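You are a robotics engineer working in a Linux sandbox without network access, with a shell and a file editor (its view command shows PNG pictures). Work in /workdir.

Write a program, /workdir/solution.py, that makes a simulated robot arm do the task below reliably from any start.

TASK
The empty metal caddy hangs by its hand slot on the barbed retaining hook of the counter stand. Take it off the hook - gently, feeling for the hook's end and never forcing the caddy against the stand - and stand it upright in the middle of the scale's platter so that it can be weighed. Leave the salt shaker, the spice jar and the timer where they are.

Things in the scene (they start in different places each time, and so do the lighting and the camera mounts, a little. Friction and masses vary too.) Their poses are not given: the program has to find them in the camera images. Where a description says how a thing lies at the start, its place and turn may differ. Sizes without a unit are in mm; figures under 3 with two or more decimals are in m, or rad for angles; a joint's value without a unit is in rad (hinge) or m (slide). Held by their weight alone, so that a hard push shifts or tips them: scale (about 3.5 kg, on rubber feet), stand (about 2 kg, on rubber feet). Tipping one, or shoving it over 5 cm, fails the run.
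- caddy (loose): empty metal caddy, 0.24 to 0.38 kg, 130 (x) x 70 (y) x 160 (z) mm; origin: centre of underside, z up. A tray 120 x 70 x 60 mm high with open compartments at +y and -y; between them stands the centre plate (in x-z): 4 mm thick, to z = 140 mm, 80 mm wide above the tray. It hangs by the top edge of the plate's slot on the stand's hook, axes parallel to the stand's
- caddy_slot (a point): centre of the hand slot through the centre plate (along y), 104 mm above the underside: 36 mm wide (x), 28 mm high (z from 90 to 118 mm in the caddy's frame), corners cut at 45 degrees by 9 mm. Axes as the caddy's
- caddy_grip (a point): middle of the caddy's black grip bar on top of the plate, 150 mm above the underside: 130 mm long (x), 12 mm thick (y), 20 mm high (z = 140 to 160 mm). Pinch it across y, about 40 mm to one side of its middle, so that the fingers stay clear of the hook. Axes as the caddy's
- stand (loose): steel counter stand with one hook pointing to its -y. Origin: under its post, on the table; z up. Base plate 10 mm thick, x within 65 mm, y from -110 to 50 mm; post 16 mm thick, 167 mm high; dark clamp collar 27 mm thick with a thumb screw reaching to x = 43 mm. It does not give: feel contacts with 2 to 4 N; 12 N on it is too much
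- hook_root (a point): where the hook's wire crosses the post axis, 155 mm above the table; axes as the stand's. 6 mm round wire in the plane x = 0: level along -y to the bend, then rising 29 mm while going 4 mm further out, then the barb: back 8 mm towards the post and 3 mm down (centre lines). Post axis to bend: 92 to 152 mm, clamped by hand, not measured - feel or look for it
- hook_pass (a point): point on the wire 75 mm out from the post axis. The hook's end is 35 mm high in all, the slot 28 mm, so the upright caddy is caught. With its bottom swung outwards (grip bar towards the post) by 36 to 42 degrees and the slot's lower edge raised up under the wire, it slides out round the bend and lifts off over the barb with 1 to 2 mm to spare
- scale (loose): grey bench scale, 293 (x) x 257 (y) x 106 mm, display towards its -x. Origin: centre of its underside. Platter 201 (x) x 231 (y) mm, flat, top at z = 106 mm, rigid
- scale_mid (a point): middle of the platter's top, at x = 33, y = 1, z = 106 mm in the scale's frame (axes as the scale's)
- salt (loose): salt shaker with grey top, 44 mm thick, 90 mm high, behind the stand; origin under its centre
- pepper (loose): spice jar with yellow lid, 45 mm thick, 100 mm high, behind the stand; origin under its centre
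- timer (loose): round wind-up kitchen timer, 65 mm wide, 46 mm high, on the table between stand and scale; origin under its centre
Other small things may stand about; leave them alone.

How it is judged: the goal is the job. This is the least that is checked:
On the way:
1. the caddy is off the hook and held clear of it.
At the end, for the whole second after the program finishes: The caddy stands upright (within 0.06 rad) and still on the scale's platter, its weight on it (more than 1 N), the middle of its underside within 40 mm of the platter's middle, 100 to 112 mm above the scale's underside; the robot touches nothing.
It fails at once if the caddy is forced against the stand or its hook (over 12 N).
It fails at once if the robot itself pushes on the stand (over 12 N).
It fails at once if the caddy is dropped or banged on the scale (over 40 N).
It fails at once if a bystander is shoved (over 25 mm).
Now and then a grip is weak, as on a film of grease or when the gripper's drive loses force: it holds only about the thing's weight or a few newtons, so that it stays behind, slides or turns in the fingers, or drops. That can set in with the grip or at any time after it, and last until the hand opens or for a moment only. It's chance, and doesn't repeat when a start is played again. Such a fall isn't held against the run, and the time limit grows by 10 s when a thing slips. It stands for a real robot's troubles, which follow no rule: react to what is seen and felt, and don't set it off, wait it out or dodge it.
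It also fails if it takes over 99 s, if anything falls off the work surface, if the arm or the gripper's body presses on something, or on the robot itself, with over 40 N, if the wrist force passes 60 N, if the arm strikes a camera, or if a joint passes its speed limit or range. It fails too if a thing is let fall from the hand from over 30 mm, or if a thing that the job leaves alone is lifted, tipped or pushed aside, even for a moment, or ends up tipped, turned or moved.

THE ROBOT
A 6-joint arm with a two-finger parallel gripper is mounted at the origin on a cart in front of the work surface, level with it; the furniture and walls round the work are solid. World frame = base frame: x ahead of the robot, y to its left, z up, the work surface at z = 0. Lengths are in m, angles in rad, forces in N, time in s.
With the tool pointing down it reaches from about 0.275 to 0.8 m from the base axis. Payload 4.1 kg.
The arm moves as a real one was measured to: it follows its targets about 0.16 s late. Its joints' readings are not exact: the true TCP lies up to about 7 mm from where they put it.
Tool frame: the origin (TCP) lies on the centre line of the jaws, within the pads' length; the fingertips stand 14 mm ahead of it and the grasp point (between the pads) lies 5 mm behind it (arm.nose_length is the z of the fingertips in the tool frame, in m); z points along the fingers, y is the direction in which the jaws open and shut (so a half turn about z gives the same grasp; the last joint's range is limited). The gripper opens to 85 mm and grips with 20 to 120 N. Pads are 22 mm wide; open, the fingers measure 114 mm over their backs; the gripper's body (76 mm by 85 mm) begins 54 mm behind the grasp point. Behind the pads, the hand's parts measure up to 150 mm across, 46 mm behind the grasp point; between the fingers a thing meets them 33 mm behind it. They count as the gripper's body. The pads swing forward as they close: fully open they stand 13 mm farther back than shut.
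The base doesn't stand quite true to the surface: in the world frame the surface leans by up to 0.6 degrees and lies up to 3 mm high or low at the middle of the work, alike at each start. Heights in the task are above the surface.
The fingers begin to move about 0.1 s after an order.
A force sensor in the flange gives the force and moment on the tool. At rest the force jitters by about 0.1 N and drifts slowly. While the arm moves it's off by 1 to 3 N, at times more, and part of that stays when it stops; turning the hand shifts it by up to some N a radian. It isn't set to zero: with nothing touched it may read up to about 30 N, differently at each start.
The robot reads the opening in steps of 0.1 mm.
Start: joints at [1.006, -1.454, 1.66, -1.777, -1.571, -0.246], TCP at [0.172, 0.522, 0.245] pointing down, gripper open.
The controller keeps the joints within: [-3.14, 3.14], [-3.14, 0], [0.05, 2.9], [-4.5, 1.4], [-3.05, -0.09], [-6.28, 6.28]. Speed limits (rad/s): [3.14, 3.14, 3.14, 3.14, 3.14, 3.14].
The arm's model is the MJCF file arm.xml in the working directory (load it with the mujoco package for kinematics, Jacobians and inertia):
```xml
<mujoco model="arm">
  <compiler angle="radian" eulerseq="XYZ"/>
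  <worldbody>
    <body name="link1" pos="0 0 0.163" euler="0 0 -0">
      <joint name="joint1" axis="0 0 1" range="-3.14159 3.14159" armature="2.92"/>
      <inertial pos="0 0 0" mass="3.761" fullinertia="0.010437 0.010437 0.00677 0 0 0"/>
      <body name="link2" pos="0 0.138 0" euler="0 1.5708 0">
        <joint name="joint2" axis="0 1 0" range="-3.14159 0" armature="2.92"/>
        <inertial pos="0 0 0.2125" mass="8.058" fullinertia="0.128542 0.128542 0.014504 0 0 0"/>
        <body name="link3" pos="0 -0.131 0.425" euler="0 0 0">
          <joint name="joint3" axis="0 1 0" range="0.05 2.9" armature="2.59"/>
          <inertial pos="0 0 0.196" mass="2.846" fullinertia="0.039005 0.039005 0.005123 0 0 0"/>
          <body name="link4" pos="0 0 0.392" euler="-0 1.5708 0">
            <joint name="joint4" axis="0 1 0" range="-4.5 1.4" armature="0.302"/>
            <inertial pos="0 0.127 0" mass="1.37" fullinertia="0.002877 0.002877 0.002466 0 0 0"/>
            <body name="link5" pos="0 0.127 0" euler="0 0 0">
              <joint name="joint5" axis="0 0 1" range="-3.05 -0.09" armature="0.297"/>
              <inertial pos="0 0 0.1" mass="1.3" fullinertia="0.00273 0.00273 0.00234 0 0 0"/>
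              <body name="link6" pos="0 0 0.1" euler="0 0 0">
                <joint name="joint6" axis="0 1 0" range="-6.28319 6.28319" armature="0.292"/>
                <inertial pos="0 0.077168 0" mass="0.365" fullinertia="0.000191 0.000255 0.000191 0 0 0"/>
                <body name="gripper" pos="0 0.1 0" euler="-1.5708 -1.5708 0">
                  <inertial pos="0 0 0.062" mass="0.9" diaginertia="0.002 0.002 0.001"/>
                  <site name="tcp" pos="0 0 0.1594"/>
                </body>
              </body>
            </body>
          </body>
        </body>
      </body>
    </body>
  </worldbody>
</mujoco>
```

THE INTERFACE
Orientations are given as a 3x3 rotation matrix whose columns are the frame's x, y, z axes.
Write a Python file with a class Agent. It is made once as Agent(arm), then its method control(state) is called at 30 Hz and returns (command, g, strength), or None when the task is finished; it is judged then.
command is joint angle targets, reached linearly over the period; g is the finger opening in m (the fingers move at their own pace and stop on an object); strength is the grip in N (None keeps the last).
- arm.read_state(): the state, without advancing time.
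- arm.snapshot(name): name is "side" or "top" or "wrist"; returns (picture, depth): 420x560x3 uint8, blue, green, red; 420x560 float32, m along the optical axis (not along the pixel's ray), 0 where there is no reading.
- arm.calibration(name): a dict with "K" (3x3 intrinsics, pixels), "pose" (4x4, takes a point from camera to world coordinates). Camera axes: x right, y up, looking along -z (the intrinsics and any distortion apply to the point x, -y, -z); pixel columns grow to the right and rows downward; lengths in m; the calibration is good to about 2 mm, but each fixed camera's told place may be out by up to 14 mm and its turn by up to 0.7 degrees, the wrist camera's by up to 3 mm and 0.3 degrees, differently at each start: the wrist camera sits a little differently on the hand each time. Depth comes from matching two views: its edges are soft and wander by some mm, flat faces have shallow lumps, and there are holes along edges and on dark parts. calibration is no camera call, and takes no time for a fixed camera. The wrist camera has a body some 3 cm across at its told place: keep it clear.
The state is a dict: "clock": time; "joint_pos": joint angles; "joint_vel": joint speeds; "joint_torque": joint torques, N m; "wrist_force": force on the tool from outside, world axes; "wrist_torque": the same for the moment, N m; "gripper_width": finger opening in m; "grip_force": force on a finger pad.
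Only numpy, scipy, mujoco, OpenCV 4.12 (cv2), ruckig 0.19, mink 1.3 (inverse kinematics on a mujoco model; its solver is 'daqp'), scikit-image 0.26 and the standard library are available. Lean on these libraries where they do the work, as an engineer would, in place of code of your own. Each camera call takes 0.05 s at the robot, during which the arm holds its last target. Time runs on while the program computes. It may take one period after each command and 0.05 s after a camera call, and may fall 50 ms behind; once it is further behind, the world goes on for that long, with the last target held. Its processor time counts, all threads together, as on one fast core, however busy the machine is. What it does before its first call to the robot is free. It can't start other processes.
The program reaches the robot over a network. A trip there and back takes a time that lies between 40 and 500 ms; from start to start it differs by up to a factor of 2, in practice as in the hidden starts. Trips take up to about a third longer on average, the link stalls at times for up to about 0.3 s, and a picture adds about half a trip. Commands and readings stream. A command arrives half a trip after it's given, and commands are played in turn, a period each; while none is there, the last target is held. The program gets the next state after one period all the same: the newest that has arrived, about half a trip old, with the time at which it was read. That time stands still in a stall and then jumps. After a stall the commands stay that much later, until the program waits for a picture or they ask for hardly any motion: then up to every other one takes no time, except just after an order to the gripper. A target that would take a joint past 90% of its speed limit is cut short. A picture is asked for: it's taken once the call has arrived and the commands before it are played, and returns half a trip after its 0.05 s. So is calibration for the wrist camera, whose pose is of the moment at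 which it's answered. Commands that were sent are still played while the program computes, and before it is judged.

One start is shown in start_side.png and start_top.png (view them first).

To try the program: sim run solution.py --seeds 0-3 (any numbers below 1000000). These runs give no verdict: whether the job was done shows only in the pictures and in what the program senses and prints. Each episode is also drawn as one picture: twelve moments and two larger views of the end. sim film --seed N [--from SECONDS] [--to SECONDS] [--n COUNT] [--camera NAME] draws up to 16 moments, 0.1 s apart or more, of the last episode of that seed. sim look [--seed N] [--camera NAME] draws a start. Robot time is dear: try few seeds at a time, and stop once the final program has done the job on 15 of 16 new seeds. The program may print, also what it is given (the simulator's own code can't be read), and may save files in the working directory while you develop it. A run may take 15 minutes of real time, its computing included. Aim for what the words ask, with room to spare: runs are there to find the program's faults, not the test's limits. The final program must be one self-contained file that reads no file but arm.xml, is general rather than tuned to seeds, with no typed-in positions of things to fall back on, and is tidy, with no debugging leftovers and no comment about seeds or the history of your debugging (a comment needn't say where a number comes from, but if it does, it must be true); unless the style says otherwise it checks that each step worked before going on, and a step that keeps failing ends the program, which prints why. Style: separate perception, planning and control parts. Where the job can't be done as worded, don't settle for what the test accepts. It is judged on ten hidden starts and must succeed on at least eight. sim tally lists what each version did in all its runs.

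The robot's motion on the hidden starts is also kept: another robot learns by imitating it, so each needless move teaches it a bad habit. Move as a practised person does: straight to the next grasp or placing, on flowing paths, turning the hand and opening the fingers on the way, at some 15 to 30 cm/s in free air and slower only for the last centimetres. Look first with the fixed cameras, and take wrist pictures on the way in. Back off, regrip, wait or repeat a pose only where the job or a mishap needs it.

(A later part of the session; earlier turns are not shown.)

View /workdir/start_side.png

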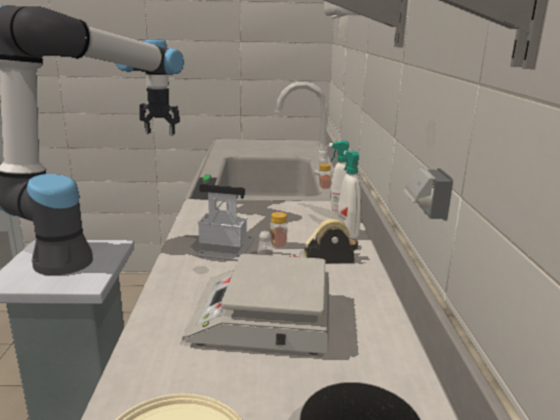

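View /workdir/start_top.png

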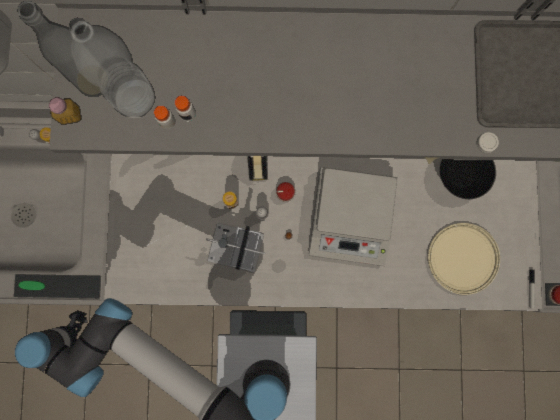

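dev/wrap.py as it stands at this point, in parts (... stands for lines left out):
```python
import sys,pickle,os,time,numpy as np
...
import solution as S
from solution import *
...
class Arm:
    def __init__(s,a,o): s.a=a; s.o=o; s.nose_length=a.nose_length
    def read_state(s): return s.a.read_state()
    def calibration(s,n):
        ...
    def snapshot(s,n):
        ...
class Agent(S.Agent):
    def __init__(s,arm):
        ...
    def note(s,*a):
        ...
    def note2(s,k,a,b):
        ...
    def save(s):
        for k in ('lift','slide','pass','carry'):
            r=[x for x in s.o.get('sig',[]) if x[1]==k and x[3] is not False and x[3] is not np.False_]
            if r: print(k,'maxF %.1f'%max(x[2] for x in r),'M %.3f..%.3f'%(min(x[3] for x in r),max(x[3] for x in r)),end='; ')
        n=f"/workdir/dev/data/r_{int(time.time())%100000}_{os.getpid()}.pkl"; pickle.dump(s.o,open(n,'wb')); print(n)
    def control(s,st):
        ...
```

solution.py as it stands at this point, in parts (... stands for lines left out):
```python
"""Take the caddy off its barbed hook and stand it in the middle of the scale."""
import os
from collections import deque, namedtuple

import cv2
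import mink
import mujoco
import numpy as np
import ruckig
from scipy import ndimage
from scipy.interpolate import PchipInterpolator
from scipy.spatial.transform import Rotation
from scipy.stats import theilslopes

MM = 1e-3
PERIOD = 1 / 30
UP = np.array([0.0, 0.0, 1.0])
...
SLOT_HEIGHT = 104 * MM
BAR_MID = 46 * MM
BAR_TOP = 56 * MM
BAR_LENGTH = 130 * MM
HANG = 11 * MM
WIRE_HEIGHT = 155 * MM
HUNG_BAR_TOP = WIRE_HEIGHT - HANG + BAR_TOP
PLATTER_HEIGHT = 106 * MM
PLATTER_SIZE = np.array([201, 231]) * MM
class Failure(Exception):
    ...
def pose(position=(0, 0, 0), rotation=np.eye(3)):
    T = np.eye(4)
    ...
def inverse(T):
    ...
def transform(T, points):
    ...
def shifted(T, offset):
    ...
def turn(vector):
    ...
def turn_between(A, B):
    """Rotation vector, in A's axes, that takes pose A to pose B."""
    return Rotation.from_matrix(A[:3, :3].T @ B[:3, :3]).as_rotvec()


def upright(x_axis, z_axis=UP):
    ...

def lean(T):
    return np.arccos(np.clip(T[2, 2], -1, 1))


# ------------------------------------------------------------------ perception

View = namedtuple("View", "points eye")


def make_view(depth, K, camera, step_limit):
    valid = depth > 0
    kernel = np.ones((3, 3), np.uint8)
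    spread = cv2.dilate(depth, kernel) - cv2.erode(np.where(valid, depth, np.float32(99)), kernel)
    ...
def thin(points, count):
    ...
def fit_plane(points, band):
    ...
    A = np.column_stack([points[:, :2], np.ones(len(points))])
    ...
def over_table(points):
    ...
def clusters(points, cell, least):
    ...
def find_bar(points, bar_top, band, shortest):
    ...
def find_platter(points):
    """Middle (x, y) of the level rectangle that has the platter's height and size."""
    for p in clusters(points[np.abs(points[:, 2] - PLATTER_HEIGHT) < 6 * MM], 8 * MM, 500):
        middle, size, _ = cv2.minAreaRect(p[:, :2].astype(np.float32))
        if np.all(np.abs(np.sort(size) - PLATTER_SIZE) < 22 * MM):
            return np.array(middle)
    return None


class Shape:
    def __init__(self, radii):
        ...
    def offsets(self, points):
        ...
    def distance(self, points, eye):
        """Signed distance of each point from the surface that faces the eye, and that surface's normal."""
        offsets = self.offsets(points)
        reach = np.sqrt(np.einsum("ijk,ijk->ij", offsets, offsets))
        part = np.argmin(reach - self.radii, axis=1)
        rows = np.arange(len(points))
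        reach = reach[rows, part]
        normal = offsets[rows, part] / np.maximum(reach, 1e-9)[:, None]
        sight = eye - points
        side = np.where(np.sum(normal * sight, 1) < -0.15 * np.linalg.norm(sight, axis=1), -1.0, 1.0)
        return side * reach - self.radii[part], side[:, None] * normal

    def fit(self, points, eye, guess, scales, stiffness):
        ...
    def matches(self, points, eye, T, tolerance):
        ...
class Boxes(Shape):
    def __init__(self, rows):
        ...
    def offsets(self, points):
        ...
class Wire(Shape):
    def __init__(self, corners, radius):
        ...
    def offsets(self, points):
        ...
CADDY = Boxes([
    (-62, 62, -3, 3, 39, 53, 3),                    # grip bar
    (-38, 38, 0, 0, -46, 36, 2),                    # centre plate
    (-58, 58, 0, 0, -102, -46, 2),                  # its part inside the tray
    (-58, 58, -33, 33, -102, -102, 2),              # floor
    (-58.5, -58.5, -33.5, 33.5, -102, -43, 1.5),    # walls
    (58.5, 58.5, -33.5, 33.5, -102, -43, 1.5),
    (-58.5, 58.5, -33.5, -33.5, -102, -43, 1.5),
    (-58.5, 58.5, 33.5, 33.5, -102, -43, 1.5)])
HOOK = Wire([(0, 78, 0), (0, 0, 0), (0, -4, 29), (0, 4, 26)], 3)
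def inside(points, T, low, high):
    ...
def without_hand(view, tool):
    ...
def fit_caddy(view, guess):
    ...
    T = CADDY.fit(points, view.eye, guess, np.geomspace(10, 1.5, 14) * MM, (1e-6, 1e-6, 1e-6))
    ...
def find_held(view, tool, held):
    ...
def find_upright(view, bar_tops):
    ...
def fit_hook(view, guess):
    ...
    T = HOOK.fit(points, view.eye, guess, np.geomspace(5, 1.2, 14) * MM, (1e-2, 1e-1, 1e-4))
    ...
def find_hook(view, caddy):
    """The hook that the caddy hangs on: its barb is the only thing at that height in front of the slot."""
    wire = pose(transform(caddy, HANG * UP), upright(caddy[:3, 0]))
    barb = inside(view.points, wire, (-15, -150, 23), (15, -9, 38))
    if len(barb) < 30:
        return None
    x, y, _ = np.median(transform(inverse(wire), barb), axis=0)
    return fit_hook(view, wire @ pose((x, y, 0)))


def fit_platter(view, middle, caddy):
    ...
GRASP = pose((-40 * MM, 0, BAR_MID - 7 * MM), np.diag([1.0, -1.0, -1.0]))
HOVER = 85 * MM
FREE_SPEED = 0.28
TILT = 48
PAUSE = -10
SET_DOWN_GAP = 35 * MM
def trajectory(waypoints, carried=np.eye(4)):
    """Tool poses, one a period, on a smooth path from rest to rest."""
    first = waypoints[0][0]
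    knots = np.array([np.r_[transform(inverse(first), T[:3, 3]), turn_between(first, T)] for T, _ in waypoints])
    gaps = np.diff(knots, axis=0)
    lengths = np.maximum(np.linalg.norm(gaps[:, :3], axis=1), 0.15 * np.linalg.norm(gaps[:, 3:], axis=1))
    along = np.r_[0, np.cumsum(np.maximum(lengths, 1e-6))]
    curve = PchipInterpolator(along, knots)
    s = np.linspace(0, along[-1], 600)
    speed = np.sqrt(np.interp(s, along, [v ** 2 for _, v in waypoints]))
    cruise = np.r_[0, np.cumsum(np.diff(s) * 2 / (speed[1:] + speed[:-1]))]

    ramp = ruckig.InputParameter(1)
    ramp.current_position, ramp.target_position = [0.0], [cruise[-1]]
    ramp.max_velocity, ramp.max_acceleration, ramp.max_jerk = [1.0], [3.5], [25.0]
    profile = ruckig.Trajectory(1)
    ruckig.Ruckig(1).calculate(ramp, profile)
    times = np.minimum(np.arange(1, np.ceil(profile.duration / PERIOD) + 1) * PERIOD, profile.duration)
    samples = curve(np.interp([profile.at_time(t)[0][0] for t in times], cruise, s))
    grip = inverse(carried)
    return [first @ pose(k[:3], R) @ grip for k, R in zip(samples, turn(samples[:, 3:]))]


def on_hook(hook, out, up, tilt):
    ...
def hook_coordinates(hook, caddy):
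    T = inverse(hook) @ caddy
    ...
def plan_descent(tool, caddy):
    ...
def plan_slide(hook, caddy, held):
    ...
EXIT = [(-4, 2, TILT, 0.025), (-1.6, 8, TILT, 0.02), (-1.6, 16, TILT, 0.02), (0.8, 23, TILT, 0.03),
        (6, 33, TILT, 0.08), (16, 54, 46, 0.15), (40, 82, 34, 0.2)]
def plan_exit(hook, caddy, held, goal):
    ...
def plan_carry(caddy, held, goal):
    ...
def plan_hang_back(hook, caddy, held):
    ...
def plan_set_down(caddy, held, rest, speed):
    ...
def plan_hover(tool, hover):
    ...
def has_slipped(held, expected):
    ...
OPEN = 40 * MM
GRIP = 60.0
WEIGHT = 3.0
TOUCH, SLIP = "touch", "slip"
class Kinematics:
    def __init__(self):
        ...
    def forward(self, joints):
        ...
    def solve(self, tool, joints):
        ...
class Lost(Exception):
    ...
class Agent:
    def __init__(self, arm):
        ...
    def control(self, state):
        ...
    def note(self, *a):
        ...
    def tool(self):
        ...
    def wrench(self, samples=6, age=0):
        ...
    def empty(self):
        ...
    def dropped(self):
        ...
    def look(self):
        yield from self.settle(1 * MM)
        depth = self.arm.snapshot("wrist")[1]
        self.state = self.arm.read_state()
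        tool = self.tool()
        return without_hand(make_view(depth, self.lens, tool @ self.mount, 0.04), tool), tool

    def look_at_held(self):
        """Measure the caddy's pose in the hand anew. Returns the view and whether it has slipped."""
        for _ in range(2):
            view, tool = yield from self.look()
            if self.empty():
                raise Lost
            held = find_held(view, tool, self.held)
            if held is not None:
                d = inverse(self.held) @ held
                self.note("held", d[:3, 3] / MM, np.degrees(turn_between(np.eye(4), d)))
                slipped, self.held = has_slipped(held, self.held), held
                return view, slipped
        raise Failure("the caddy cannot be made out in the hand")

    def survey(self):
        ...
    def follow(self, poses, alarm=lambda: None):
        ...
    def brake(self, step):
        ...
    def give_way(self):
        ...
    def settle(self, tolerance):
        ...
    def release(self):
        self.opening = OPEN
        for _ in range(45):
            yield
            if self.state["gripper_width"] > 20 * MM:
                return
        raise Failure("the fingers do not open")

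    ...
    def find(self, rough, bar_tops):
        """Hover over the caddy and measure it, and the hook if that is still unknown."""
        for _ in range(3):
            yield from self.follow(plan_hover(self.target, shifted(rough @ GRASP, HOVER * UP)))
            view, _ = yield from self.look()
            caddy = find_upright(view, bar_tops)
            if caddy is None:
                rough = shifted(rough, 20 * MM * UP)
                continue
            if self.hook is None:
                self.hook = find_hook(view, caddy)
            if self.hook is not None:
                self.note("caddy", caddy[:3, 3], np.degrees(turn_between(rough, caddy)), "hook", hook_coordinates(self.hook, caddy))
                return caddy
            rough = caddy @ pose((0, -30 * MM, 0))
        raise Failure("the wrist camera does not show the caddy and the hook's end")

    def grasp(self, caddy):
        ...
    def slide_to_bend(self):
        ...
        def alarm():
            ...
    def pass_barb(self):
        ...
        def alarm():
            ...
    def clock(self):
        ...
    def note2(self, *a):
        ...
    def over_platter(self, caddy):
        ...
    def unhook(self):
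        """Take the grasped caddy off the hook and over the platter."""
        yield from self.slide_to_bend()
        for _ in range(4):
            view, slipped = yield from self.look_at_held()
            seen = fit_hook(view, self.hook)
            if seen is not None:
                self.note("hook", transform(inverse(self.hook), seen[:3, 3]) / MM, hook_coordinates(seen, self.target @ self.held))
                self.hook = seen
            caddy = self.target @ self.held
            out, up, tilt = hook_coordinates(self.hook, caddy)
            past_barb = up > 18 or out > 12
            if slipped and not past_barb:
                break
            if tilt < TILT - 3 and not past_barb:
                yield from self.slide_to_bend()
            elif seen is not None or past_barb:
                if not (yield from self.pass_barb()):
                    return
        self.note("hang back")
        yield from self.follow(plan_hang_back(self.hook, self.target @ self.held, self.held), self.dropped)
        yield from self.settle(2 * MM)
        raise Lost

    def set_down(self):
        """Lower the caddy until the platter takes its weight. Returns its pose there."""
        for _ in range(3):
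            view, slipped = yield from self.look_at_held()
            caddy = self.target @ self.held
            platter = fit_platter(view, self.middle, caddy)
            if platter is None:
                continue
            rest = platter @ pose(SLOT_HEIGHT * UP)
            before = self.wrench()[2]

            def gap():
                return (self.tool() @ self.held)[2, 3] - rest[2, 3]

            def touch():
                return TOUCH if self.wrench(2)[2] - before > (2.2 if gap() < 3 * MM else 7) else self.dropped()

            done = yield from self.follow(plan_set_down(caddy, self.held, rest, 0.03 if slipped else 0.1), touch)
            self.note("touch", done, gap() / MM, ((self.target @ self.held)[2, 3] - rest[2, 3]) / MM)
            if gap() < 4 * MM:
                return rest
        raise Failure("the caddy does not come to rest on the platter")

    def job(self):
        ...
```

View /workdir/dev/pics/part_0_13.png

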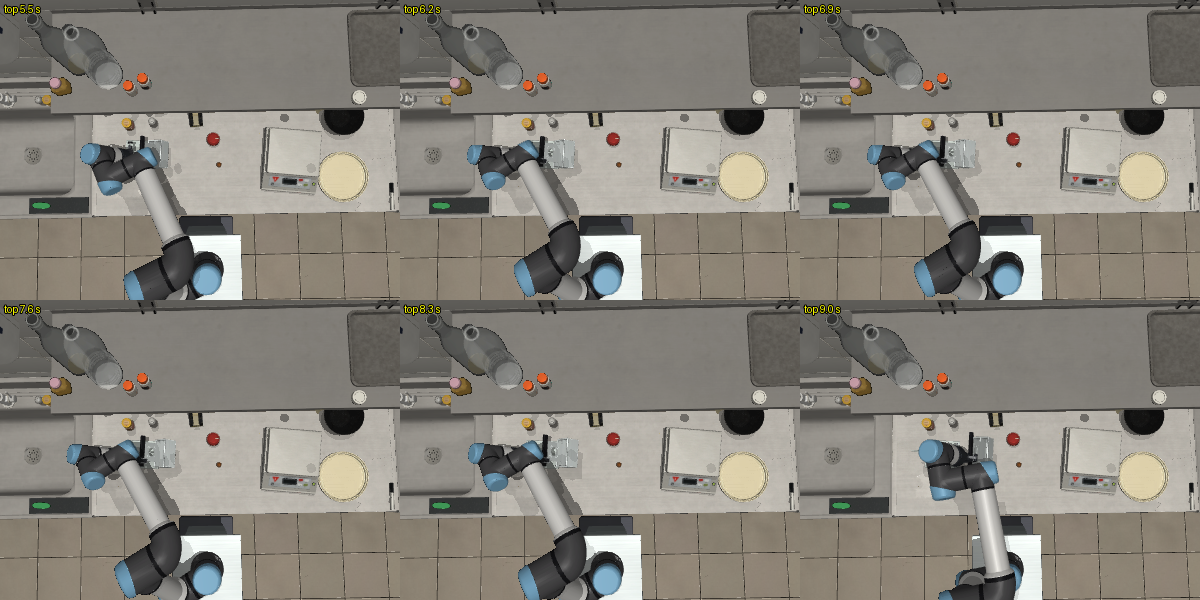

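```bash
cd /workdir; cat > solution.py <<'E'
"""Take the caddy off its barbed hook and stand it in the middle of the scale.

The fixed cameras give the rough places of caddy and platter. The wrist camera measures the
caddy and the hook's end before the grasp, both again just short of the bend, and the platter
before the set-down. The wrist force guards every move near the hook and senses the set-down.

Poses are 4x4 matrices. A caddy pose has its origin in the middle of the hand slot, a hook
pose at the wire's bend; their axes are those of the task's description.
"""
import os
from collections import deque, namedtuple

import cv2
import mink
import mujoco
import numpy as np
import ruckig
from scipy import ndimage
from scipy.interpolate import PchipInterpolator
from scipy.spatial.transform import Rotation
from scipy.stats import theilslopes

# -------------------------------------------------------------------- geometry

MM = 1e-3
UP = np.array([0.0, 0.0, 1.0])

SLOT_HEIGHT = 104 * MM      # slot's middle above the caddy's underside
BAR_MID = 46 * MM           # grip bar's middle above the slot's middle
BAR_TOP = 56 * MM
BAR_LENGTH = 130 * MM
HANG = 11 * MM              # wire's axis above the slot's middle while the caddy hangs
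WIRE_HEIGHT = 155 * MM
PLATTER_HEIGHT = 106 * MM
PLATTER_SIZE = np.array([201, 231]) * MM

# Height of the bar's top above the table, by what bears the caddy.
ON_HOOK = WIRE_HEIGHT - HANG + BAR_TOP
ON_TABLE = SLOT_HEIGHT + BAR_TOP
ON_PLATTER = ON_TABLE + PLATTER_HEIGHT


def pose(position=(0, 0, 0), rotation=np.eye(3)):
    T = np.eye(4)
    T[:3, :3], T[:3, 3] = rotation, position
    return T


def inverse(T):
    return pose(-T[:3, :3].T @ T[:3, 3], T[:3, :3].T)


def transform(T, points):
    return points @ T[:3, :3].T + T[:3, 3]


def shifted(T, offset):
    return pose(T[:3, 3] + offset, T[:3, :3])


def turn(vector):
    return Rotation.from_rotvec(vector).as_matrix()


def turn_between(A, B):
    """Rotation vector, in A's axes, that takes pose A to pose B."""
    return Rotation.from_matrix(A[:3, :3].T @ B[:3, :3]).as_rotvec()


def degrees_between(A, B):
    return np.degrees(np.linalg.norm(turn_between(A, B)))


def distance_between(A, B):
    return np.linalg.norm(A[:3, 3] - B[:3, 3])


def upright(x_axis, z_axis=UP):
    y_axis = np.cross(z_axis, x_axis)
    y_axis /= np.linalg.norm(y_axis)
    return np.column_stack([np.cross(y_axis, z_axis), y_axis, z_axis])


def lean(T):
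    """Degrees between the pose's z axis and the vertical."""
    return np.degrees(np.arccos(np.clip(T[2, 2], -1, 1)))


def on_hook(hook, out, up, tilt):
    """Caddy pose with its slot `out` and `up` mm from the bend, its bottom swung out by `tilt` degrees."""
    return hook @ pose((0, -out * MM, up * MM), turn([-np.radians(tilt), 0, 0]))


def hook_coordinates(hook, caddy):
    """The (out, up, tilt) of `on_hook` for a caddy pose."""
    T = inverse(hook) @ caddy
    return -T[1, 3] / MM, T[2, 3] / MM, np.degrees(np.arctan2(T[1, 2], T[2, 2]))


# ------------------------------------------------------------------ perception

View = namedtuple("View", "points eye")


def make_view(depth, lens, camera):
    """World points of a depth picture, without the smeared ones at depth edges."""
    valid = depth > 0
    kernel = np.ones((3, 3), np.uint8)
    spread = cv2.dilate(depth, kernel) - cv2.erode(np.where(valid, depth, np.float32(99)), kernel)
    row, col = np.nonzero(valid & (spread < 0.035 * depth))
    d = depth[row, col]
    local = np.column_stack([(col - lens[0, 2]) / lens[0, 0] * d, (lens[1, 2] - row) / lens[1, 1] * d, -d])
    return View(transform(camera, local), camera[:3, 3])


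def without_hand(view, tool):
    x, _, z = transform(inverse(tool), view.points).T
    hand = (z < 17 * MM) & (np.abs(x) < 25 * MM) | (z < -45 * MM)
    return View(view.points[~hand], view.eye)


def inside(points, T, low, high):
    """The points within a box given in mm in the frame T."""
    back = inverse(T)
    for axis in (1, 0, 2):
        value = points @ back[axis, :3] + back[axis, 3]
        points = points[(value > low[axis] * MM) & (value < high[axis] * MM)]
    return points


def thin(points, count):
    if len(points) <= count:
        return points
    return points[np.random.default_rng(0).choice(len(points), count, replace=False)]


def fit_plane(points, band):
    """(a, b, c) of the plane z = a x + b y + c that most of the points lie on, within `band`."""
    points = thin(points, 3000)
    A = np.column_stack([points[:, :2], np.ones(len(points))])
    plane = np.array([0, 0, np.median(points[:, 2])])
    for width in (4 * band, 2 * band, band, band):
        near = np.abs(A @ plane - points[:, 2]) < width
        plane = np.linalg.lstsq(A[near], points[near, 2], rcond=None)[0]
    return plane


def over_table(points):
    """The points in front of the arm and within its reach, with z counted from the work surface."""
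    x, y, z = points.T
    p = points[(x > 0.2) & (np.hypot(x, y) < 0.95) & (z > -0.05) & (z < 0.45)]
    low = p[p[:, 2] < 0.04]
    if len(low) > 1000:
        a, b, c = fit_plane(low, 4 * MM)
        p[:, 2] -= a * p[:, 0] + b * p[:, 1] + c
    return p


def clusters(points, least):
    """Groups of at least `least` points that hang together as seen from above."""
    if len(points) < least:
        return []
    index = ((points[:, :2] - points[:, :2].min(0)) / (8 * MM)).astype(int)
    grid = np.zeros(index.max(0) + 1, bool)
    grid[tuple(index.T)] = True
    label = ndimage.label(grid, np.ones((3, 3)))[0][tuple(index.T)]
    return [points[label == k] for k in np.nonzero(np.bincount(label) >= least)[0]]


def find_bar(points, bar_top, band=20 * MM, shortest=100 * MM):
    """Rough pose of an upright caddy from its grip bar, a free-standing ridge at a known height.

    The x axis is taken to point away from the robot.
    """
    z = points[:, 2] - bar_top
    taller = points[(z > 25 * MM) & (z < 70 * MM), :2]
    best, least_error = None, np.inf
    for p in clusters(points[(z > -band) & (z < 12 * MM)], 25):
        mean = p[:, :2].mean(0)
        axes = np.linalg.eigh(np.cov(p[:, :2].T))[1][:, ::-1]
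        axes[:, 0] *= np.copysign(1, axes[0, 0])
        low, high = np.percentile((p[:, :2] - mean) @ axes, [1, 99], axis=0)
        length, width = high - low
        crowded = np.sum(np.linalg.norm(taller - mean, axis=1) < 50 * MM) > 10
        error = abs(length - BAR_LENGTH)
        if shortest < length < 150 * MM and width < 50 * MM and not crowded and error < least_error:
            middle = mean + axes[:, 0] * (low[0] + high[0]) / 2
            best, least_error = pose([*middle, bar_top - BAR_TOP], upright([*axes[:, 0], 0])), error
    return best


def find_platter(points):
    """Middle (x, y) of the level rectangle that has the platter's height and size."""
    for p in clusters(points[np.abs(points[:, 2] - PLATTER_HEIGHT) < 6 * MM], 500):
        middle, size, _ = cv2.minAreaRect(p[:, :2].astype(np.float32))
        if np.all(np.abs(np.sort(size) - PLATTER_SIZE) < 22 * MM):
            return np.array(middle)
    return None


class Shape:
    """A rigid thing made of cores, each grown by a radius, that can be fitted to depth points."""

    def __init__(self, radii):
        self.radii = np.array(radii) * MM

    def offsets(self, points):
        """Vectors to each point from the nearest place of each core."""
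        raise NotImplementedError

    def compare(self, points, eye, T):
        """The points in the frame T, their signed distance from the side facing the eye, and its normal."""
        back = inverse(T)
        local = transform(back, points)
        offsets = self.offsets(local)
        reach = np.sqrt(np.einsum("ijk,ijk->ij", offsets, offsets))
        rows, part = np.arange(len(local)), np.argmin(reach - self.radii, axis=1)
        reach = reach[rows, part]
        normal = offsets[rows, part] / np.maximum(reach, 1e-9)[:, None]
        sight = transform(back, eye) - local
        side = np.where(np.sum(normal * sight, 1) < -0.15 * np.linalg.norm(sight, axis=1), -1.0, 1.0)
        return local, side * reach - self.radii[part], side[:, None] * normal

    def fit(self, points, eye, guess, capture, tolerance, stiffness):
        """Robust fit, narrowing from `capture` to `tolerance`; `stiffness` ties the turn to the guess.

        Returns the pose and, in its frame, the points that lie on the shape.
        """
        T = guess
        for scale in np.geomspace(capture, tolerance, 14):
            local, error, normal = self.compare(points, eye, T)
            weight = 1 / (1 + (error / scale) ** 2) ** 2
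            J = np.hstack([normal, np.cross(local, normal)])
            drift = np.r_[np.zeros(3), turn_between(guess, T)]
            prior = np.r_[np.zeros(3), stiffness] * weight.sum()
            H = J.T @ (J * weight[:, None]) + np.diag(prior + np.repeat([1e-1, 1e-4], 3))
            step = np.linalg.solve(H, J.T @ (weight * error) - prior * drift)
            T = T @ pose(step[:3], turn(step[3:]))
        local, error, _ = self.compare(points, eye, T)
        return T, local[np.abs(error) < 1.3 * tolerance]


class Boxes(Shape):
    """Rounded boxes, each as (x from, x to, y from, y to, z from, z to, radius) in mm."""

    def __init__(self, rows):
        rows = np.array(rows, float)
        super().__init__(rows[:, 6])
        self.low, self.high = rows[:, 0:6:2] * MM, rows[:, 1:6:2] * MM

    def offsets(self, points):
        return points[:, None] - np.clip(points[:, None], self.low, self.high)


class Wire(Shape):
    """Round wire through corners given in mm."""

    def __init__(self, corners, radius):
        corners = np.array(corners) * MM
        super().__init__([radius] * (len(corners) - 1))
        self.start, self.run = corners[:-1], np.diff(corners, axis=0)

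    def offsets(self, points):
        d = points[:, None] - self.start
        along = np.clip(np.sum(d * self.run, 2) / np.sum(self.run ** 2, 1), 0, 1)
        return d - along[..., None] * self.run


CADDY = Boxes([
    (-62, 62, -3, 3, 39, 53, 3),                    # grip bar
    (-38, 38, 0, 0, -46, 36, 2),                    # centre plate above the tray
    (-58, 58, 0, 0, -102, -46, 2),                  # centre plate in the tray
    (-58, 58, -33, 33, -102, -102, 2),              # floor
    (-58.5, -58.5, -33.5, 33.5, -102, -43, 1.5),    # four walls
    (58.5, 58.5, -33.5, 33.5, -102, -43, 1.5),
    (-58.5, 58.5, -33.5, -33.5, -102, -43, 1.5),
    (-58.5, 58.5, 33.5, 33.5, -102, -43, 1.5)])
HOOK = Wire([(0, 78, 0), (0, 0, 0), (0, -4, 29), (0, 4, 26)], 3)


def fit_caddy(view, guess):
    """Caddy pose near the guess, or None unless both bar and tray bear it out."""
    bar = thin(inside(view.points, guess, (-85, -14, 28), (85, 14, 75)), 300)
    tray = thin(inside(view.points, guess, (-80, -45, -112), (80, 45, -25)), 500)
    if len(bar) < 50 or len(tray) < 50:
        return None
    T, matched = CADDY.fit(np.vstack([bar, tray]), view.eye, guess, 10 * MM, 1.5 * MM, (1e-6, 1e-6, 1e-6))
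    on_bar = np.sum(matched[:, 2] > 36 * MM)
    return T if on_bar > 0.6 * len(bar) and len(matched) - on_bar > 0.4 * len(tray) else None


def find_upright(view, bar_tops):
    """Pose of the caddy in a wrist picture, if its bar is at one of the given heights."""
    points = over_table(thin(view.points, 60000))
    for top in bar_tops:
        guess = find_bar(points, top, band=9 * MM, shortest=80 * MM)
        caddy = None if guess is None else fit_caddy(view, guess)
        if caddy is not None:
            return caddy
    return None


def find_held(view, tool, held):
    """The caddy's pose in the tool frame. It was `held`, but may have slid or turned between the pads."""
    ridge = thin(inside(view.points, tool, (15, -4, -35), (100, 4, 75)), 200)
    if len(ridge) < 100:
        return None
    x, _, z = transform(inverse(tool), ridge).T
    slope, height = theilslopes(z, x, method="joint")[:2]
    guess = pose(rotation=turn([0, np.arctan2(held[2, 0], held[0, 0]) - np.arctan(slope), 0])) @ held
    guess = guess @ pose((transform(inverse(guess), height * UP)[2] - BAR_TOP) * UP)
    caddy = fit_caddy(view, tool @ guess)
    return None if caddy is None else inverse(tool) @ caddy


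def fit_hook(view, guess):
    """Hook pose near the guess, or None unless both wire and barb bear it out."""
    end = thin(inside(view.points, guess, (-10, -16, 5), (10, 14, 40)), 400)
    wire = thin(inside(view.points, guess, (-10, 5, -6), (10, 75, 9)), 300)
    if len(end) < 30 or len(wire) < 30:
        return None
    T, matched = HOOK.fit(np.vstack([end, wire]), view.eye, guess, 5 * MM, 1.2 * MM, (1e-2, 1e-1, 1e-4))
    return T if np.sum(matched[:, 2] > 24 * MM) > 30 and np.sum(matched[:, 2] < 4 * MM) > 30 else None


def find_hook(view, caddy):
    """The hook that the caddy hangs on: its barb is the only thing at that height in front of the slot."""
    wire = pose(transform(caddy, HANG * UP), upright(caddy[:3, 0]))
    barb = inside(view.points, wire, (-15, -150, 23), (15, -9, 38))
    if len(barb) < 30:
        return None
    x, y, _ = np.median(transform(inverse(wire), barb), axis=0)
    return fit_hook(view, wire @ pose((x, y, 0)))


def fit_platter(view, middle, heading):
    """Pose of the platter's top at `middle`, with height and slope as seen and x along `heading`."""
    p = inside(view.points, pose(middle), (-110, -110, -12), (110, 110, 12))
    if len(p) < 500:
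        return None
    a, b, c = fit_plane(p, 1.5 * MM)
    normal = np.array([-a, -b, 1]) / np.linalg.norm([a, b, 1])
    return pose([*middle[:2], a * middle[0] + b * middle[1] + c], upright(heading, normal))


# -------------------------------------------------------------------- planning

PERIOD = 1 / 30
FREE_SPEED = 0.28
HOVER = 85 * MM             # hand above its grasp for the first wrist picture
CARRY_GAP = 35 * MM         # caddy above the platter before the set-down

# Tool pose in the caddy frame: on the side away from the thumb screw, the camera over the hook.
GRASP = pose((-40 * MM, 0, BAR_MID - 7 * MM), np.diag([1.0, -1.0, -1.0]))

# Swung out by 48 degrees, the slot passes the barb with about 3.5 mm to either side.
# The tray's rim allows that much only near the bend, so the swing is completed there.
TILT = 48
AT_BEND = (-11, 0, TILT)
# The way off the hook from there: out (mm), up (mm), tilt (degrees), speed (m/s).
EXIT = [(-4, 2, TILT, 0.025), (-1.6, 8, TILT, 0.02), (-1.6, 16, TILT, 0.02), (0.8, 23, TILT, 0.03),
        (6, 33, TILT, 0.08), (16, 54, 46, 0.15), (40, 82, 34, 0.2)]


def trajectory(waypoints, held=np.eye(4)):
    """Tool poses, one a period, on a smooth path from rest to rest.

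    The waypoints are (pose, speed) of the frame that has the pose `held` in the tool frame.
    """
    first = waypoints[0][0]
    knots = np.array([np.r_[transform(inverse(first), T[:3, 3]), turn_between(first, T)] for T, _ in waypoints])
    gaps = np.diff(knots, axis=0)
    lengths = np.maximum(np.linalg.norm(gaps[:, :3], axis=1), 0.15 * np.linalg.norm(gaps[:, 3:], axis=1))
    along = np.r_[0, np.cumsum(np.maximum(lengths, 1e-6))]
    s = np.linspace(0, along[-1], 600)
    speed = np.sqrt(np.interp(s, along, [v ** 2 for _, v in waypoints]))
    cruise_time = np.r_[0, np.cumsum(np.diff(s) * 2 / (speed[1:] + speed[:-1]))]

    # Ruckig eases the cruising time in and out.
    easing, profile = ruckig.InputParameter(1), ruckig.Trajectory(1)
    easing.current_position, easing.target_position = [0.0], [cruise_time[-1]]
    easing.max_velocity, easing.max_acceleration, easing.max_jerk = [1.0], [3.5], [25.0]
    ruckig.Ruckig(1).calculate(easing, profile)
    times = np.minimum(np.arange(1, profile.duration // PERIOD + 2) * PERIOD, profile.duration)
    samples = PchipInterpolator(along, knots)(np.interp([profile.at_time(t)[0][0] for t in times], cruise_time, s))
    grasp = inverse(held)
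    return [first @ pose(k[:3], R) @ grasp for k, R in zip(samples, turn(samples[:, 3:]))]


def is_past_barb(out, up):
    return up > 18 or out > 12


def rests_on_wire(up, tilt):
    """Whether the slot's top edge is down on the level wire."""
    angle = np.radians(tilt)
    return up + 14 * np.cos(angle) - 2 * np.sin(angle) - 3 < 1.5


def back_round_bend(hook, caddy):
    """The first waypoints of a move back along the wire."""
    out, up, tilt = hook_coordinates(hook, caddy)
    if out > -6 and up > 4:
        return [(caddy, 0.03), (on_hook(hook, -3, 2, tilt), 0.03)]
    return [(caddy, 0.05)]


def over_to(start, goal):
    """The last waypoints of a carry: a shallow arc that ends above the platter."""
    crest = pose((start[:3, 3] + 2 * goal[:3, 3]) / 3, goal[:3, :3])
    crest[2, 3] = goal[2, 3] + 10 * MM
    return [(crest, FREE_SPEED), (goal, 0.2)]


def plan_hover(tool, caddy):
    hover = shifted(pose(caddy[:3, 3], upright(caddy[:3, 0])) @ GRASP, HOVER * UP)
    return trajectory([(tool, FREE_SPEED), (hover, FREE_SPEED)])


def plan_descent(tool, caddy):
    grasp = caddy @ GRASP
    return trajectory([(tool, 0.2), (grasp @ pose((0, 0, -30 * MM)), 0.16), (grasp, 0.06)])


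def plan_withdrawal(tool):
    return trajectory([(tool, 0.15), (tool @ pose((0, 0, -60 * MM)), 0.2)])


def plan_slide(hook, caddy, held):
    """Lift until the wire is in the slot's middle, and slide out to the bend while swinging up."""
    out, _, tilt = hook_coordinates(hook, caddy)
    way, span = back_round_bend(hook, caddy), AT_BEND[0] - out
    if tilt < 4:
        way += [(on_hook(hook, out + 0.03 * span, -4, 2), 0.06), (on_hook(hook, out + 0.25 * span, 0, 13), 0.1)]
    return trajectory(way + [(on_hook(hook, *AT_BEND), 0.1 if tilt < 40 else 0.03)], held)


def plan_exit(hook, caddy, held, goal):
    """Round the bend, up over the barb and on to the goal, from wherever on that way the caddy is."""
    out, up, _ = hook_coordinates(hook, caddy)
    ahead = [p for p in EXIT if p[1] > up + 2 and p[0] > out] if is_past_barb(out, up) else EXIT
    way = [(caddy, 0.03)] + [(on_hook(hook, *p[:3]), p[3]) for p in ahead]
    return trajectory(way + over_to(way[-1][0], goal), held)


def plan_carry(caddy, held, goal):
    """Up to the goal's height and across to it."""
    lifted = shifted(caddy, max(goal[2, 3] - caddy[2, 3], 5 * MM) * UP)
    across = over_to(lifted, goal) if distance_between(lifted, goal) > 0.1 else [(goal, 0.15)]
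    return trajectory([(caddy, 0.08), (lifted, 0.15)] + across, held)


def plan_hang_back(hook, caddy, held):
    """Swing the caddy back until it is upright, the slot's top edge just over the wire."""
    out, _, tilt = hook_coordinates(hook, caddy)
    way = back_round_bend(hook, caddy)
    if tilt > 30:
        way.append((on_hook(hook, min(out, -14), -6.5, tilt / 2), 0.1))
    return trajectory(way + [(on_hook(hook, min(out, -25), -10, 0), 0.05)], held)


def plan_set_down(caddy, held, rest, speed):
    """Down to the platter, creeping over the last millimetres and a little beyond its seen height."""
    steps = [(shifted(rest, gap * MM * UP), v) for gap, v in ((5, 0.02), (1.5, 0.003))]
    steps = [step for step in steps if step[0][2, 3] < caddy[2, 3] - MM]
    return trajectory([(caddy, speed if steps else 0.005), *steps, (shifted(rest, -4 * MM * UP), 0.003)], held)


class Kinematics:
    def __init__(self):
        beside = os.path.join(os.path.dirname(os.path.abspath(__file__)), "arm.xml")
        model = mujoco.MjModel.from_xml_path(beside if os.path.exists(beside) else "arm.xml")
        self.configuration = mink.Configuration(model)
        self.task = mink.FrameTask("tcp", "site", position_cost=1.0, orientation_cost=0.3)
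        self.limits = [mink.ConfigurationLimit(model)]

    def forward(self, joints):
        self.configuration.update(joints)
        return self.configuration.get_transform_frame_to_world("tcp", "site").as_matrix()

    def solve(self, tool, joints):
        """Joints for a tool pose, starting from nearby ones."""
        self.configuration.update(joints)
        self.task.set_target(mink.SE3.from_matrix(tool))
        for _ in range(3):
            step = mink.solve_ik(self.configuration, [self.task], 1.0, "daqp", damping=1e-8, limits=self.limits)
            self.configuration.integrate_inplace(step, 1.0)
        return self.configuration.q


# --------------------------------------------------------------------- control

OPEN = 40 * MM
GRIP = 60.0                 # N
WEIGHT = 3.0                # N, a caddy of middling mass
GIVE_WAY, BRAKE = "give way", "brake"


class Failure(Exception):
    """A step keeps failing; the program ends."""


class Lost(Exception):
    """The caddy has to be found and grasped anew."""


class Robot:
    """Sensing and motion. Whatever takes time is a generator that yields once a period."""

    def __init__(self, arm):
        self.arm = arm
        self.kinematics = Kinematics()
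        self.state = self.joints = self.target = self.lens = self.mount = None
        self.opening = OPEN
        self.wrenches = deque(maxlen=10)

    def update(self, state):
        self.state = state
        self.wrenches.appendleft(np.r_[state["wrist_force"], state["wrist_torque"]])
        if self.joints is None:
            self.joints, self.target = state["joint_pos"].copy(), self.tool()
            told = self.arm.calibration("wrist")
            self.lens, self.mount = told["K"], inverse(self.target) @ told["pose"]

    def tool(self):
        return self.kinematics.forward(self.state["joint_pos"])

    def wrench(self, samples=6, age=0):
        """Mean wrist force and moment over some readings, the newest of them `age` periods old."""
        return np.mean(list(self.wrenches)[age:age + samples], axis=0)

    def pinch(self):
        return self.state["grip_force"]

    def empty(self):
        return self.state["gripper_width"] < 7 * MM

    def fixed_points(self, name):
        told = self.arm.calibration(name)
        return over_table(make_view(self.arm.snapshot(name)[1], told["K"], told["pose"]).points)

    def look(self):
        """A wrist picture, taken once the arm has caught up, and the tool pose that goes with it."""
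        yield from self.settle(1.2 * MM)
        depth = self.arm.snapshot("wrist")[1]
        self.state = self.arm.read_state()
        tool = self.tool()
        return without_hand(make_view(depth, self.lens, tool @ self.mount), tool), tool

    def settle(self, tolerance):
        for _ in range(30):
            if distance_between(self.tool(), self.target) < tolerance:
                return
            yield

    def follow(self, poses, alarm=lambda: None):
        """Play the poses, unless the alarm answers GIVE_WAY or BRAKE. Returns whether the end was reached."""
        step = np.zeros(6)
        for tool in poses:
            answer = alarm()
            if answer:
                yield from self.give_way() if answer == GIVE_WAY else self.brake(step)
                self.target = self.kinematics.forward(self.joints)
                return False
            joints = self.kinematics.solve(tool, self.joints)
            self.target, self.joints, step = tool, joints, joints - self.joints
            yield
        return True

    def brake(self, step):
        for share in np.linspace(1, 0, 7)[1:-1]:
            self.joints = self.joints + share * step
            yield

    def give_way(self):
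        """Take back the motion that was sent beyond the present reading."""
        sent, reading = self.joints, self.state["joint_pos"]
        for share in (0.3, 0.6, 0.85, 1.0):
            self.joints = sent + share * (reading - sent)
            yield

    def close(self):
        """Close the fingers. Returns the wrist wrench from just before they touched."""
        self.opening, unloaded = 0.0, self.wrench()
        for _ in range(30):
            yield
            if self.state["gripper_width"] > 20 * MM:
                unloaded = self.wrench()
            elif self.pinch() > 0.7 * GRIP or self.empty():
                break
        return unloaded

    def open(self):
        self.opening = OPEN
        for _ in range(60):
            if self.state["gripper_width"] > 20 * MM:
                return
            yield
        raise Failure("the fingers do not open")


class Job:
    """The steps of the task, each checked before the next."""

    def __init__(self, robot):
        self.robot = robot
        self.hook = None            # hook pose
        self.felt = np.zeros(3)     # what contacts have added to the hook's seen place
        self.middle = None          # middle of the platter's top
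        self.held = None            # caddy pose in the tool frame
        self.unloaded = None        # wrist wrench without the caddy

    def run(self):
        rough, to_platter = self.survey()
        caddy = yield from self.approach(rough, [ON_HOOK])
        self.middle = np.r_[caddy[:2, 3] + to_platter, self.hook[2, 3] - WIRE_HEIGHT + PLATTER_HEIGHT]
        for _ in range(5):
            try:
                yield from self.grasp(caddy)
                out, up, _ = hook_coordinates(self.hook, caddy)
                yield from self.unhook() if out < 5 and abs(up) < 20 else self.carry()
                yield from self.set_down()
                caddy = yield from self.let_go()
            except Lost:
                caddy = yield from self.find_again()
            if self.is_placed(caddy):
                return
        raise Failure("five grasps did not get the caddy onto the scale")

    def caddy(self):
        """Where the held caddy has been sent."""
        return self.robot.target @ self.held

    def over_platter(self):
        return pose(self.middle + (SLOT_HEIGHT + CARRY_GAP) * UP, upright(self.caddy()[:3, 0]))

    def is_placed(self, caddy):
        offset = transform(caddy, -SLOT_HEIGHT * UP) - self.middle
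        return lean(caddy) < 2.5 and np.linalg.norm(offset[:2]) < 20 * MM and abs(offset[2]) < 10 * MM

    def survey(self):
        """Rough caddy pose, and the way from it to the platter's middle, from the fixed cameras."""
        for _ in range(3):
            bars, ways = [], []
            for name in ("top", "side"):
                points = self.robot.fixed_points(name)
                bar, platter = find_bar(points, ON_HOOK), find_platter(points)
                if bar is not None:
                    bars.append(bar)
                    if platter is not None:
                        ways.append(platter - bar[:2, 3])
            if ways:
                mean = np.mean(bars, axis=0)
                return pose(mean[:3, 3], upright(mean[:3, 0])), np.mean(ways, axis=0)
        raise Failure("no fixed camera shows both the hanging caddy and the scale")

    def approach(self, rough, bar_tops):
        """Hover over the caddy and measure it, and the hook too if that is still unknown."""
        robot = self.robot
        yield from robot.follow(plan_hover(robot.target, rough))
        previous = None
        for _ in range(10):
            view, _ = yield from robot.look()
            caddy = find_upright(view, bar_tops)
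            if caddy is None:
                continue
            if self.hook is None:
                self.hook = find_hook(view, caddy)
            if self.hook is None:
                yield from robot.follow(plan_hover(robot.target, caddy @ pose((0, -30 * MM, 0))))
            elif lean(caddy) < 3 or previous is not None and degrees_between(previous, caddy) < 1.5:
                return caddy
            previous = caddy
        raise Failure("the wrist camera does not show " + ("the hook's end" if self.hook is None
                                                           else "the caddy upright and at rest"))

    def grasp(self, caddy):
        robot = self.robot
        self.held = inverse(GRASP)
        yield from robot.follow(plan_descent(robot.target, caddy))
        yield from robot.settle(6 * MM)
        self.unloaded = yield from robot.close()
        if robot.empty() or robot.state["gripper_width"] > 16 * MM:
            raise Lost

    def look_at_held(self):
        """Measure the caddy's pose in the hand anew. Returns the view and whether it has slipped."""
        for _ in range(4):
            view, tool = yield from self.robot.look()
            if self.robot.empty():
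                raise Lost
            held = find_held(view, tool, self.held)
            if held is not None:
                slipped = degrees_between(held, self.held) > 2.5 or distance_between(held, self.held) > 5 * MM
                self.held = held
                return view, slipped
        raise Failure("the caddy cannot be made out in the hand")

    def unhook(self):
        """Take the grasped caddy off the hook and over the platter, or else hang it back."""
        robot = self.robot
        yield from self.slide_to_bend()
        for _ in range(8):
            view, slipped = yield from self.look_at_held()
            seen = fit_hook(view, self.hook)
            if seen is not None:
                self.hook = shifted(seen, self.felt)
            out, up, tilt = hook_coordinates(self.hook, self.caddy())
            if out > EXIT[-1][0]:
                return (yield from self.carry())
            if not is_past_barb(out, up):
                turned = degrees_between(self.held, inverse(GRASP)) > 12
                if turned or robot.pinch() < 0.7 * GRIP or slipped and rests_on_wire(up, tilt):
                    break
                if slipped or tilt < TILT - 3 or out > -3 or up > 4:
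                    yield from self.slide_to_bend()
                    continue
                if seen is None:
                    continue
            if (yield from self.pass_barb()):
                return
        else:
            if is_past_barb(*hook_coordinates(self.hook, self.caddy())[:2]):
                raise Failure("the caddy keeps catching on the hook's end")
        yield from self.hang_back()
        raise Lost

    def loosened(self, pinch):
        return self.robot.empty() or self.robot.pinch() < pinch - 12

    def hook_push(self):
        return np.linalg.norm(self.robot.wrench(2)[:3] - self.unloaded[:3] + WEIGHT * UP)

    def slide_to_bend(self):
        robot = self.robot
        start, pinch, across = robot.target, robot.pinch(), self.hook[:3, 1]
        lifting = lean(self.caddy()) < 4

        def alarm():
            # The weight's moment about the pinch must appear with the lift. Later only its
            # jumps tell of a slip, since the reading drifts as the hand turns.
            swung = degrees_between(start, robot.tool())
            left_behind = lifting and 4 < swung < 7 and (robot.wrench(4) - self.unloaded)[3:] @ across < 0.03
            jolted = swung > 9 and abs((robot.wrench(3) - robot.wrench(5, age=4))[3:] @ across) > 0.1
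            if swung > 2 and self.hook_push() > 6.5:
                return GIVE_WAY
            return BRAKE if left_behind or jolted or self.loosened(pinch) else None

        yield from robot.follow(plan_slide(self.hook, self.caddy(), self.held), alarm)

    def pass_barb(self):
        """Round the bend, over the barb and on to the scale. Returns whether all went freely."""
        robot = self.robot
        pinch, start, before = robot.pinch(), robot.tool(), robot.wrench(2)

        def alarm():
            nonlocal before
            tool = robot.tool()
            if distance_between(start, tool) < 0.5 * MM:
                before = robot.wrench(4)
            change = robot.wrench(2) - before
            push = np.linalg.norm(change[:3])
            if hook_coordinates(self.hook, tool @ self.held)[1] > 22:
                return BRAKE if robot.empty() else GIVE_WAY if push > 12 else None
            if push > 3.5:
                self.felt = self.felt + 1.2 * MM * change[:3] / push
                return GIVE_WAY
            return GIVE_WAY if self.loosened(pinch) or abs(change[3:] @ self.hook[:3, 1]) > 0.08 else None

        return (yield from robot.follow(plan_exit(self.hook, self.caddy(), self.held, self.over_platter()), alarm))

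    def hang_back(self):
        robot = self.robot
        for _ in range(3):
            start = robot.target

            def alarm():
                if degrees_between(start, robot.tool()) > 2 and self.hook_push() > 7:
                    return GIVE_WAY
                return BRAKE if robot.empty() else None

            if (yield from robot.follow(plan_hang_back(self.hook, self.caddy(), self.held), alarm)):
                return (yield from robot.settle(2 * MM))
            yield from self.look_at_held()
        raise Failure("the caddy catches on the hook both ways")

    def carry(self):
        robot = self.robot
        plan = plan_carry(self.caddy(), self.held, self.over_platter())
        if not (yield from robot.follow(plan, lambda: BRAKE if robot.empty() else None)):
            raise Lost

    def set_down(self):
        """Lower the caddy until the platter takes its weight."""
        robot = self.robot
        for _ in range(4):
            view, slipped = yield from self.look_at_held()
            platter = fit_platter(view, self.middle, self.caddy()[:3, 0])
            if platter is None:
                continue
            rest = platter @ pose(SLOT_HEIGHT * UP)
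            pinch, before = robot.pinch(), robot.wrench()[2]

            def is_down():
                return (robot.tool() @ self.held)[2, 3] < rest[2, 3] + 3 * MM

            def alarm():
                if robot.wrench(2)[2] - before > (2.2 if is_down() else 7):
                    return GIVE_WAY
                return BRAKE if self.loosened(pinch) else None

            yield from robot.follow(plan_set_down(self.caddy(), self.held, rest, 0.03 if slipped else 0.1), alarm)
            if is_down():
                return
        raise Failure("the caddy does not come to rest on the platter")

    def let_go(self):
        """Open, withdraw and see where the caddy stands."""
        robot, expected = self.robot, self.caddy()
        yield from robot.open()
        yield from robot.follow(plan_withdrawal(robot.target))
        view, _ = yield from robot.look()
        caddy = fit_caddy(view, expected)
        if caddy is None:
            caddy = yield from self.approach(expected, [ON_PLATTER])
        return caddy

    def find_again(self):
        """Free the hand and find the caddy, wherever it hangs or stands now."""
        robot, last = self.robot, self.caddy()
        bar_tops = [ON_HOOK, ON_TABLE, ON_PLATTER]
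        out, up, _ = hook_coordinates(self.hook, last)
        at_hook = out < 15 and -20 < up < 40
        if not robot.empty():
            yield from robot.open()
        if at_hook or last[2, 3] < self.middle[2] + SLOT_HEIGHT + CARRY_GAP / 2:
            yield from robot.follow(plan_withdrawal(robot.target))
        robot.opening = OPEN
        if at_hook:
            return (yield from self.approach(on_hook(self.hook, min(out, -20), -HANG / MM, 0), bar_tops))
        for _ in range(3):
            view, _ = yield from robot.look()
            rough = find_upright(view, bar_tops)
            for name in ("top", "side"):
                if rough is None:
                    points = robot.fixed_points(name)
                    rough = next((bar for top in bar_tops if (bar := find_bar(points, top)) is not None), None)
            if rough is not None:
                return (yield from self.approach(rough, bar_tops))
        raise Failure("the caddy has fallen and does not stand upright anywhere in view")


class Agent:
    def __init__(self, arm):
        self.robot = Robot(arm)
        self.job = Job(self.robot)
        self.steps = self.job.run()

    def control(self, state):
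        self.robot.update(state)
        try:
            next(self.steps)
        except StopIteration:
            print("Done: the caddy stands upright in the middle of the platter.")
            return None
        except Failure as failure:
            print(f"Stopped: {failure}.")
            return None
        return self.robot.joints, self.robot.opening, GRIP
E
cat > dev/wrap.py <<'E'
import sys,pickle,os,time,numpy as np
sys.path.insert(0,'/workdir')
import solution as S
from solution import *
np.set_printoptions(precision=2,suppress=True,linewidth=200)
class Arm:
    def __init__(s,a,o): s.a=a; s.o=o; s.nose_length=a.nose_length
    def read_state(s): return s.a.read_state()
    def calibration(s,n):
        c=s.a.calibration(n); s.o['cal'][n]=c; return c
    def snapshot(s,n):
        r=s.a.snapshot(n); s.o['pics'].append((n,r[0],r[1],s.a.read_state())); return r
class Agent(S.Agent):
    def __init__(s,arm):
        s.o=dict(cal={},pics=[],log=[]); super().__init__(Arm(arm,s.o)); s.phase=''; s.count={}
        for obj,names in ((s.job,'approach grasp look_at_held slide_to_bend pass_barb hang_back carry set_down let_go find_again'),(s.robot,'brake give_way')):
            for n in names.split(): setattr(obj,n,s.traced(n,getattr(obj,n)))
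    def traced(s,n,f):
        def g(*a):
            j=s.job; s.count[n]=s.count.get(n,0)+1
            if n not in('brake','give_way','look_at_held'): s.phase=n; s.t0=s.robot.state['clock']
            msg=f"{s.robot.state['clock']:.2f} {n}"
            if n in('pass_barb','hang_back','give_way','brake'): msg+=f" {np.array(hook_coordinates(j.hook,s.robot.tool()@j.held))} felt {j.felt*1e3}"
            if n not in('look_at_held','approach','let_go','set_down'): print(msg)
            r=yield from f(*a)
            if n=='look_at_held':
                d=GRASP@j.held; print(msg,d[:3,3]*1e3,np.degrees(turn_between(np.eye(4),d)),r[1])
            if n=='approach': print(msg,r[:3,3],np.array(hook_coordinates(j.hook,r)),round(lean(r),1))
            if n=='let_go': print(msg,(transform(r,-SLOT_HEIGHT*UP)-j.middle)*1e3,round(lean(r),2))
            return r
        return g
    def save(s):
        n=f"/workdir/dev/data/r_{int(time.time())%100000}_{os.getpid()}.pkl"; pickle.dump(s.o,open(n,'wb')); print(n)
    def tamper(s,st,r): return r
    def control(s,st):
        try: r=super().control(st)
        except Exception:
            s.save(); raise
        if r is None: s.save()
        else:
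            r=s.tamper(st,r); s.o['log'].append((st,r[0].copy(),r[1]))
        return r
E
mk(){ cat > dev/$1.py <<E
import sys; sys.path.insert(0,'/workdir/dev')
import wrap
class Agent(wrap.Agent):
    n=0
    def tamper(s,st,r):
        if s.n==0 and s.phase=='$2' and st['clock']>s.t0+$3: s.n=1; print('inject',st['clock'])
        if 0<s.n<=$4: s.n+=1; return r[0],$5,r[2]
        return r
E
}
mk i1 slide_to_bend 0.9 5 0.0125; mk i2 slide_to_bend 1.3 14 0.014; mk i3 pass_barb 2.9 12 0.014; mk i4 pass_barb 2.7 2 0.0122
sim run dev/i1.py --seeds 3-3; sim run dev/i2.py --seeds 4-4; sim run dev/i3.py --seeds 5-5; sim run dev/i4.py --seeds 6-6
```

```text
seed 3: ran (21.91 s)
  peaks (forces smoothed over 0.04 s; joint_speed as a share of its limit): {'wrist_N': 4.28, 'joint_speed': 0.29}
  printed:
    0.00 approach [0.52 0.25 0.15] [-32.76 -11.12  -0.19] 0.8
    2.63 grasp
    4.04 slide_to_bend
    inject 4.9667
    5.17 brake [-23.48  -0.71  20.9 ] felt [0. 0. 0.]
    5.34 look_at_held [ 0.29  0.5  -9.41] [ 0.9   1.3  -0.08] True
    5.58 hang_back [-13.66  -8.73  31.2 ] felt [0. 0. 0.]
    7.15 find_again
    8.21 approach [0.52 0.24 0.15] [-24.35 -11.68  -0.3 ] 0.6
    9.04 grasp
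    10.47 slide_to_bend
    12.33 look_at_held [ 0.19 -0.01 -0.53] [ 0.3  -0.13  0.17] False
    12.50 pass_barb [-10.42  -0.93  47.4 ] felt [0. 0. 0.]
    17.03 look_at_held [ 0.14 -0.33 -0.61] [ 0.14 -0.09  0.03] False
    19.03 give_way [574.19  54.26  -0.1 ] felt [0. 0. 0.]
    19.17 let_go [-0.49 -0.05  0.44] 0.36
    Done: the caddy stands upright in the middle of the platter.
    /workdir/dev/data/r_17327_1928.pkl
seed 3 drawn, picture: /workdir/pics/film_16_3.png
1 run
seed 4: ran (23.05 s)
  peaks (forces smoothed over 0.04 s; joint_speed as a share of its limit): {'wrist_N': 4.17, 'joint_speed': 0.36}
  printed:
    0.00 approach [0.47 0.12 0.14] [-67.61 -11.21  -0.29] 0.8
    2.91 grasp
    4.54 slide_to_bend
    inject 5.8417
    6.24 brake [-27.63  -0.52  34.4 ] felt [0. 0. 0.]
    6.41 look_at_held [ 1.9   1.28 -4.84] [ 1.45 -1.32  0.19] True
    7.08 hang_back [-8.4  -6.18 47.05] felt [0. 0. 0.]
    9.18 find_again
    10.25 approach [0.45 0.07 0.14] [-24.27 -13.25  -0.24] 0.2
    11.10 grasp
    12.53 slide_to_bend
    14.43 look_at_held [ 0.32  0.22 -0.42] [ 0.2  -0.37  0.42] False
    14.62 pass_barb [-10.85  -0.55  47.54] felt [0. 0. 0.]
    18.15 look_at_held [ 0.24 -0.01 -0.52] [ 0.05 -0.34  0.13] False
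    20.12 give_way [217.09  54.7   -0.12] felt [0. 0. 0.]
    20.26 let_go [-0.5  -0.05  1.47] 0.5
    Done: the caddy stands upright in the middle of the platter.
    /workdir/dev/data/r_17419_1947.pkl
seed 4 drawn, picture: /workdir/pics/film_17_4.png
1 run
seed 5: ran (13.22 s)
  peaks (forces smoothed over 0.04 s; joint_speed as a share of its limit): {'wrist_N': 4.64, 'joint_speed': 0.36}
  printed:
    0.00 approach [0.39 0.2  0.14] [-30.61 -11.22  -0.07] 0.8
    2.54 grasp
    3.98 slide_to_bend
    5.84 look_at_held [-0.04 -0.57 -0.44] [0.42 0.04 0.25] False
    6.03 pass_barb [-9.43 -2.16 47.18] felt [0. 0. 0.]
    inject 8.9667
    9.63 brake [342.1   98.79   0.19] felt [0. 0. 0.]
    10.32 find_again
    Stopped: the caddy has fallen and does not stand upright anywhere in view.
    /workdir/dev/data/r_17495_1968.pkl
seed 5 drawn, picture: /workdir/pics/film_18_5.png
1 run
seed 6: ran (15.23 s, 0.05 s of it while the program computed)
  peaks (forces smoothed over 0.04 s; joint_speed as a share of its limit): {'wrist_N': 4.79, 'joint_speed': 0.39}
  printed:
    0.00 approach [0.41 0.14 0.15] [-88.97 -11.26  -0.02] 0.2
    2.82 grasp
    4.27 slide_to_bend
    6.13 look_at_held [ 0.2  -0.61 -0.34] [0.48 0.16 0.41] False
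    6.42 pass_barb [-7.9  -1.12 47.43] felt [0. 0. 0.]
    inject 9.15
    9.98 look_at_held [ -0.05  -0.98 -10.54] [ 0.29  1.84 -0.08] True
    12.30 give_way [352.74  54.59   0.01] felt [0. 0. 0.]
    12.43 let_go [-0.59 -0.09  0.74] 0.41
    Done: the caddy stands upright in the middle of the platter.
    /workdir/dev/data/r_17567_1987.pkl
seed 6 drawn, picture: /workdir/pics/film_19_6.png
1 run
```

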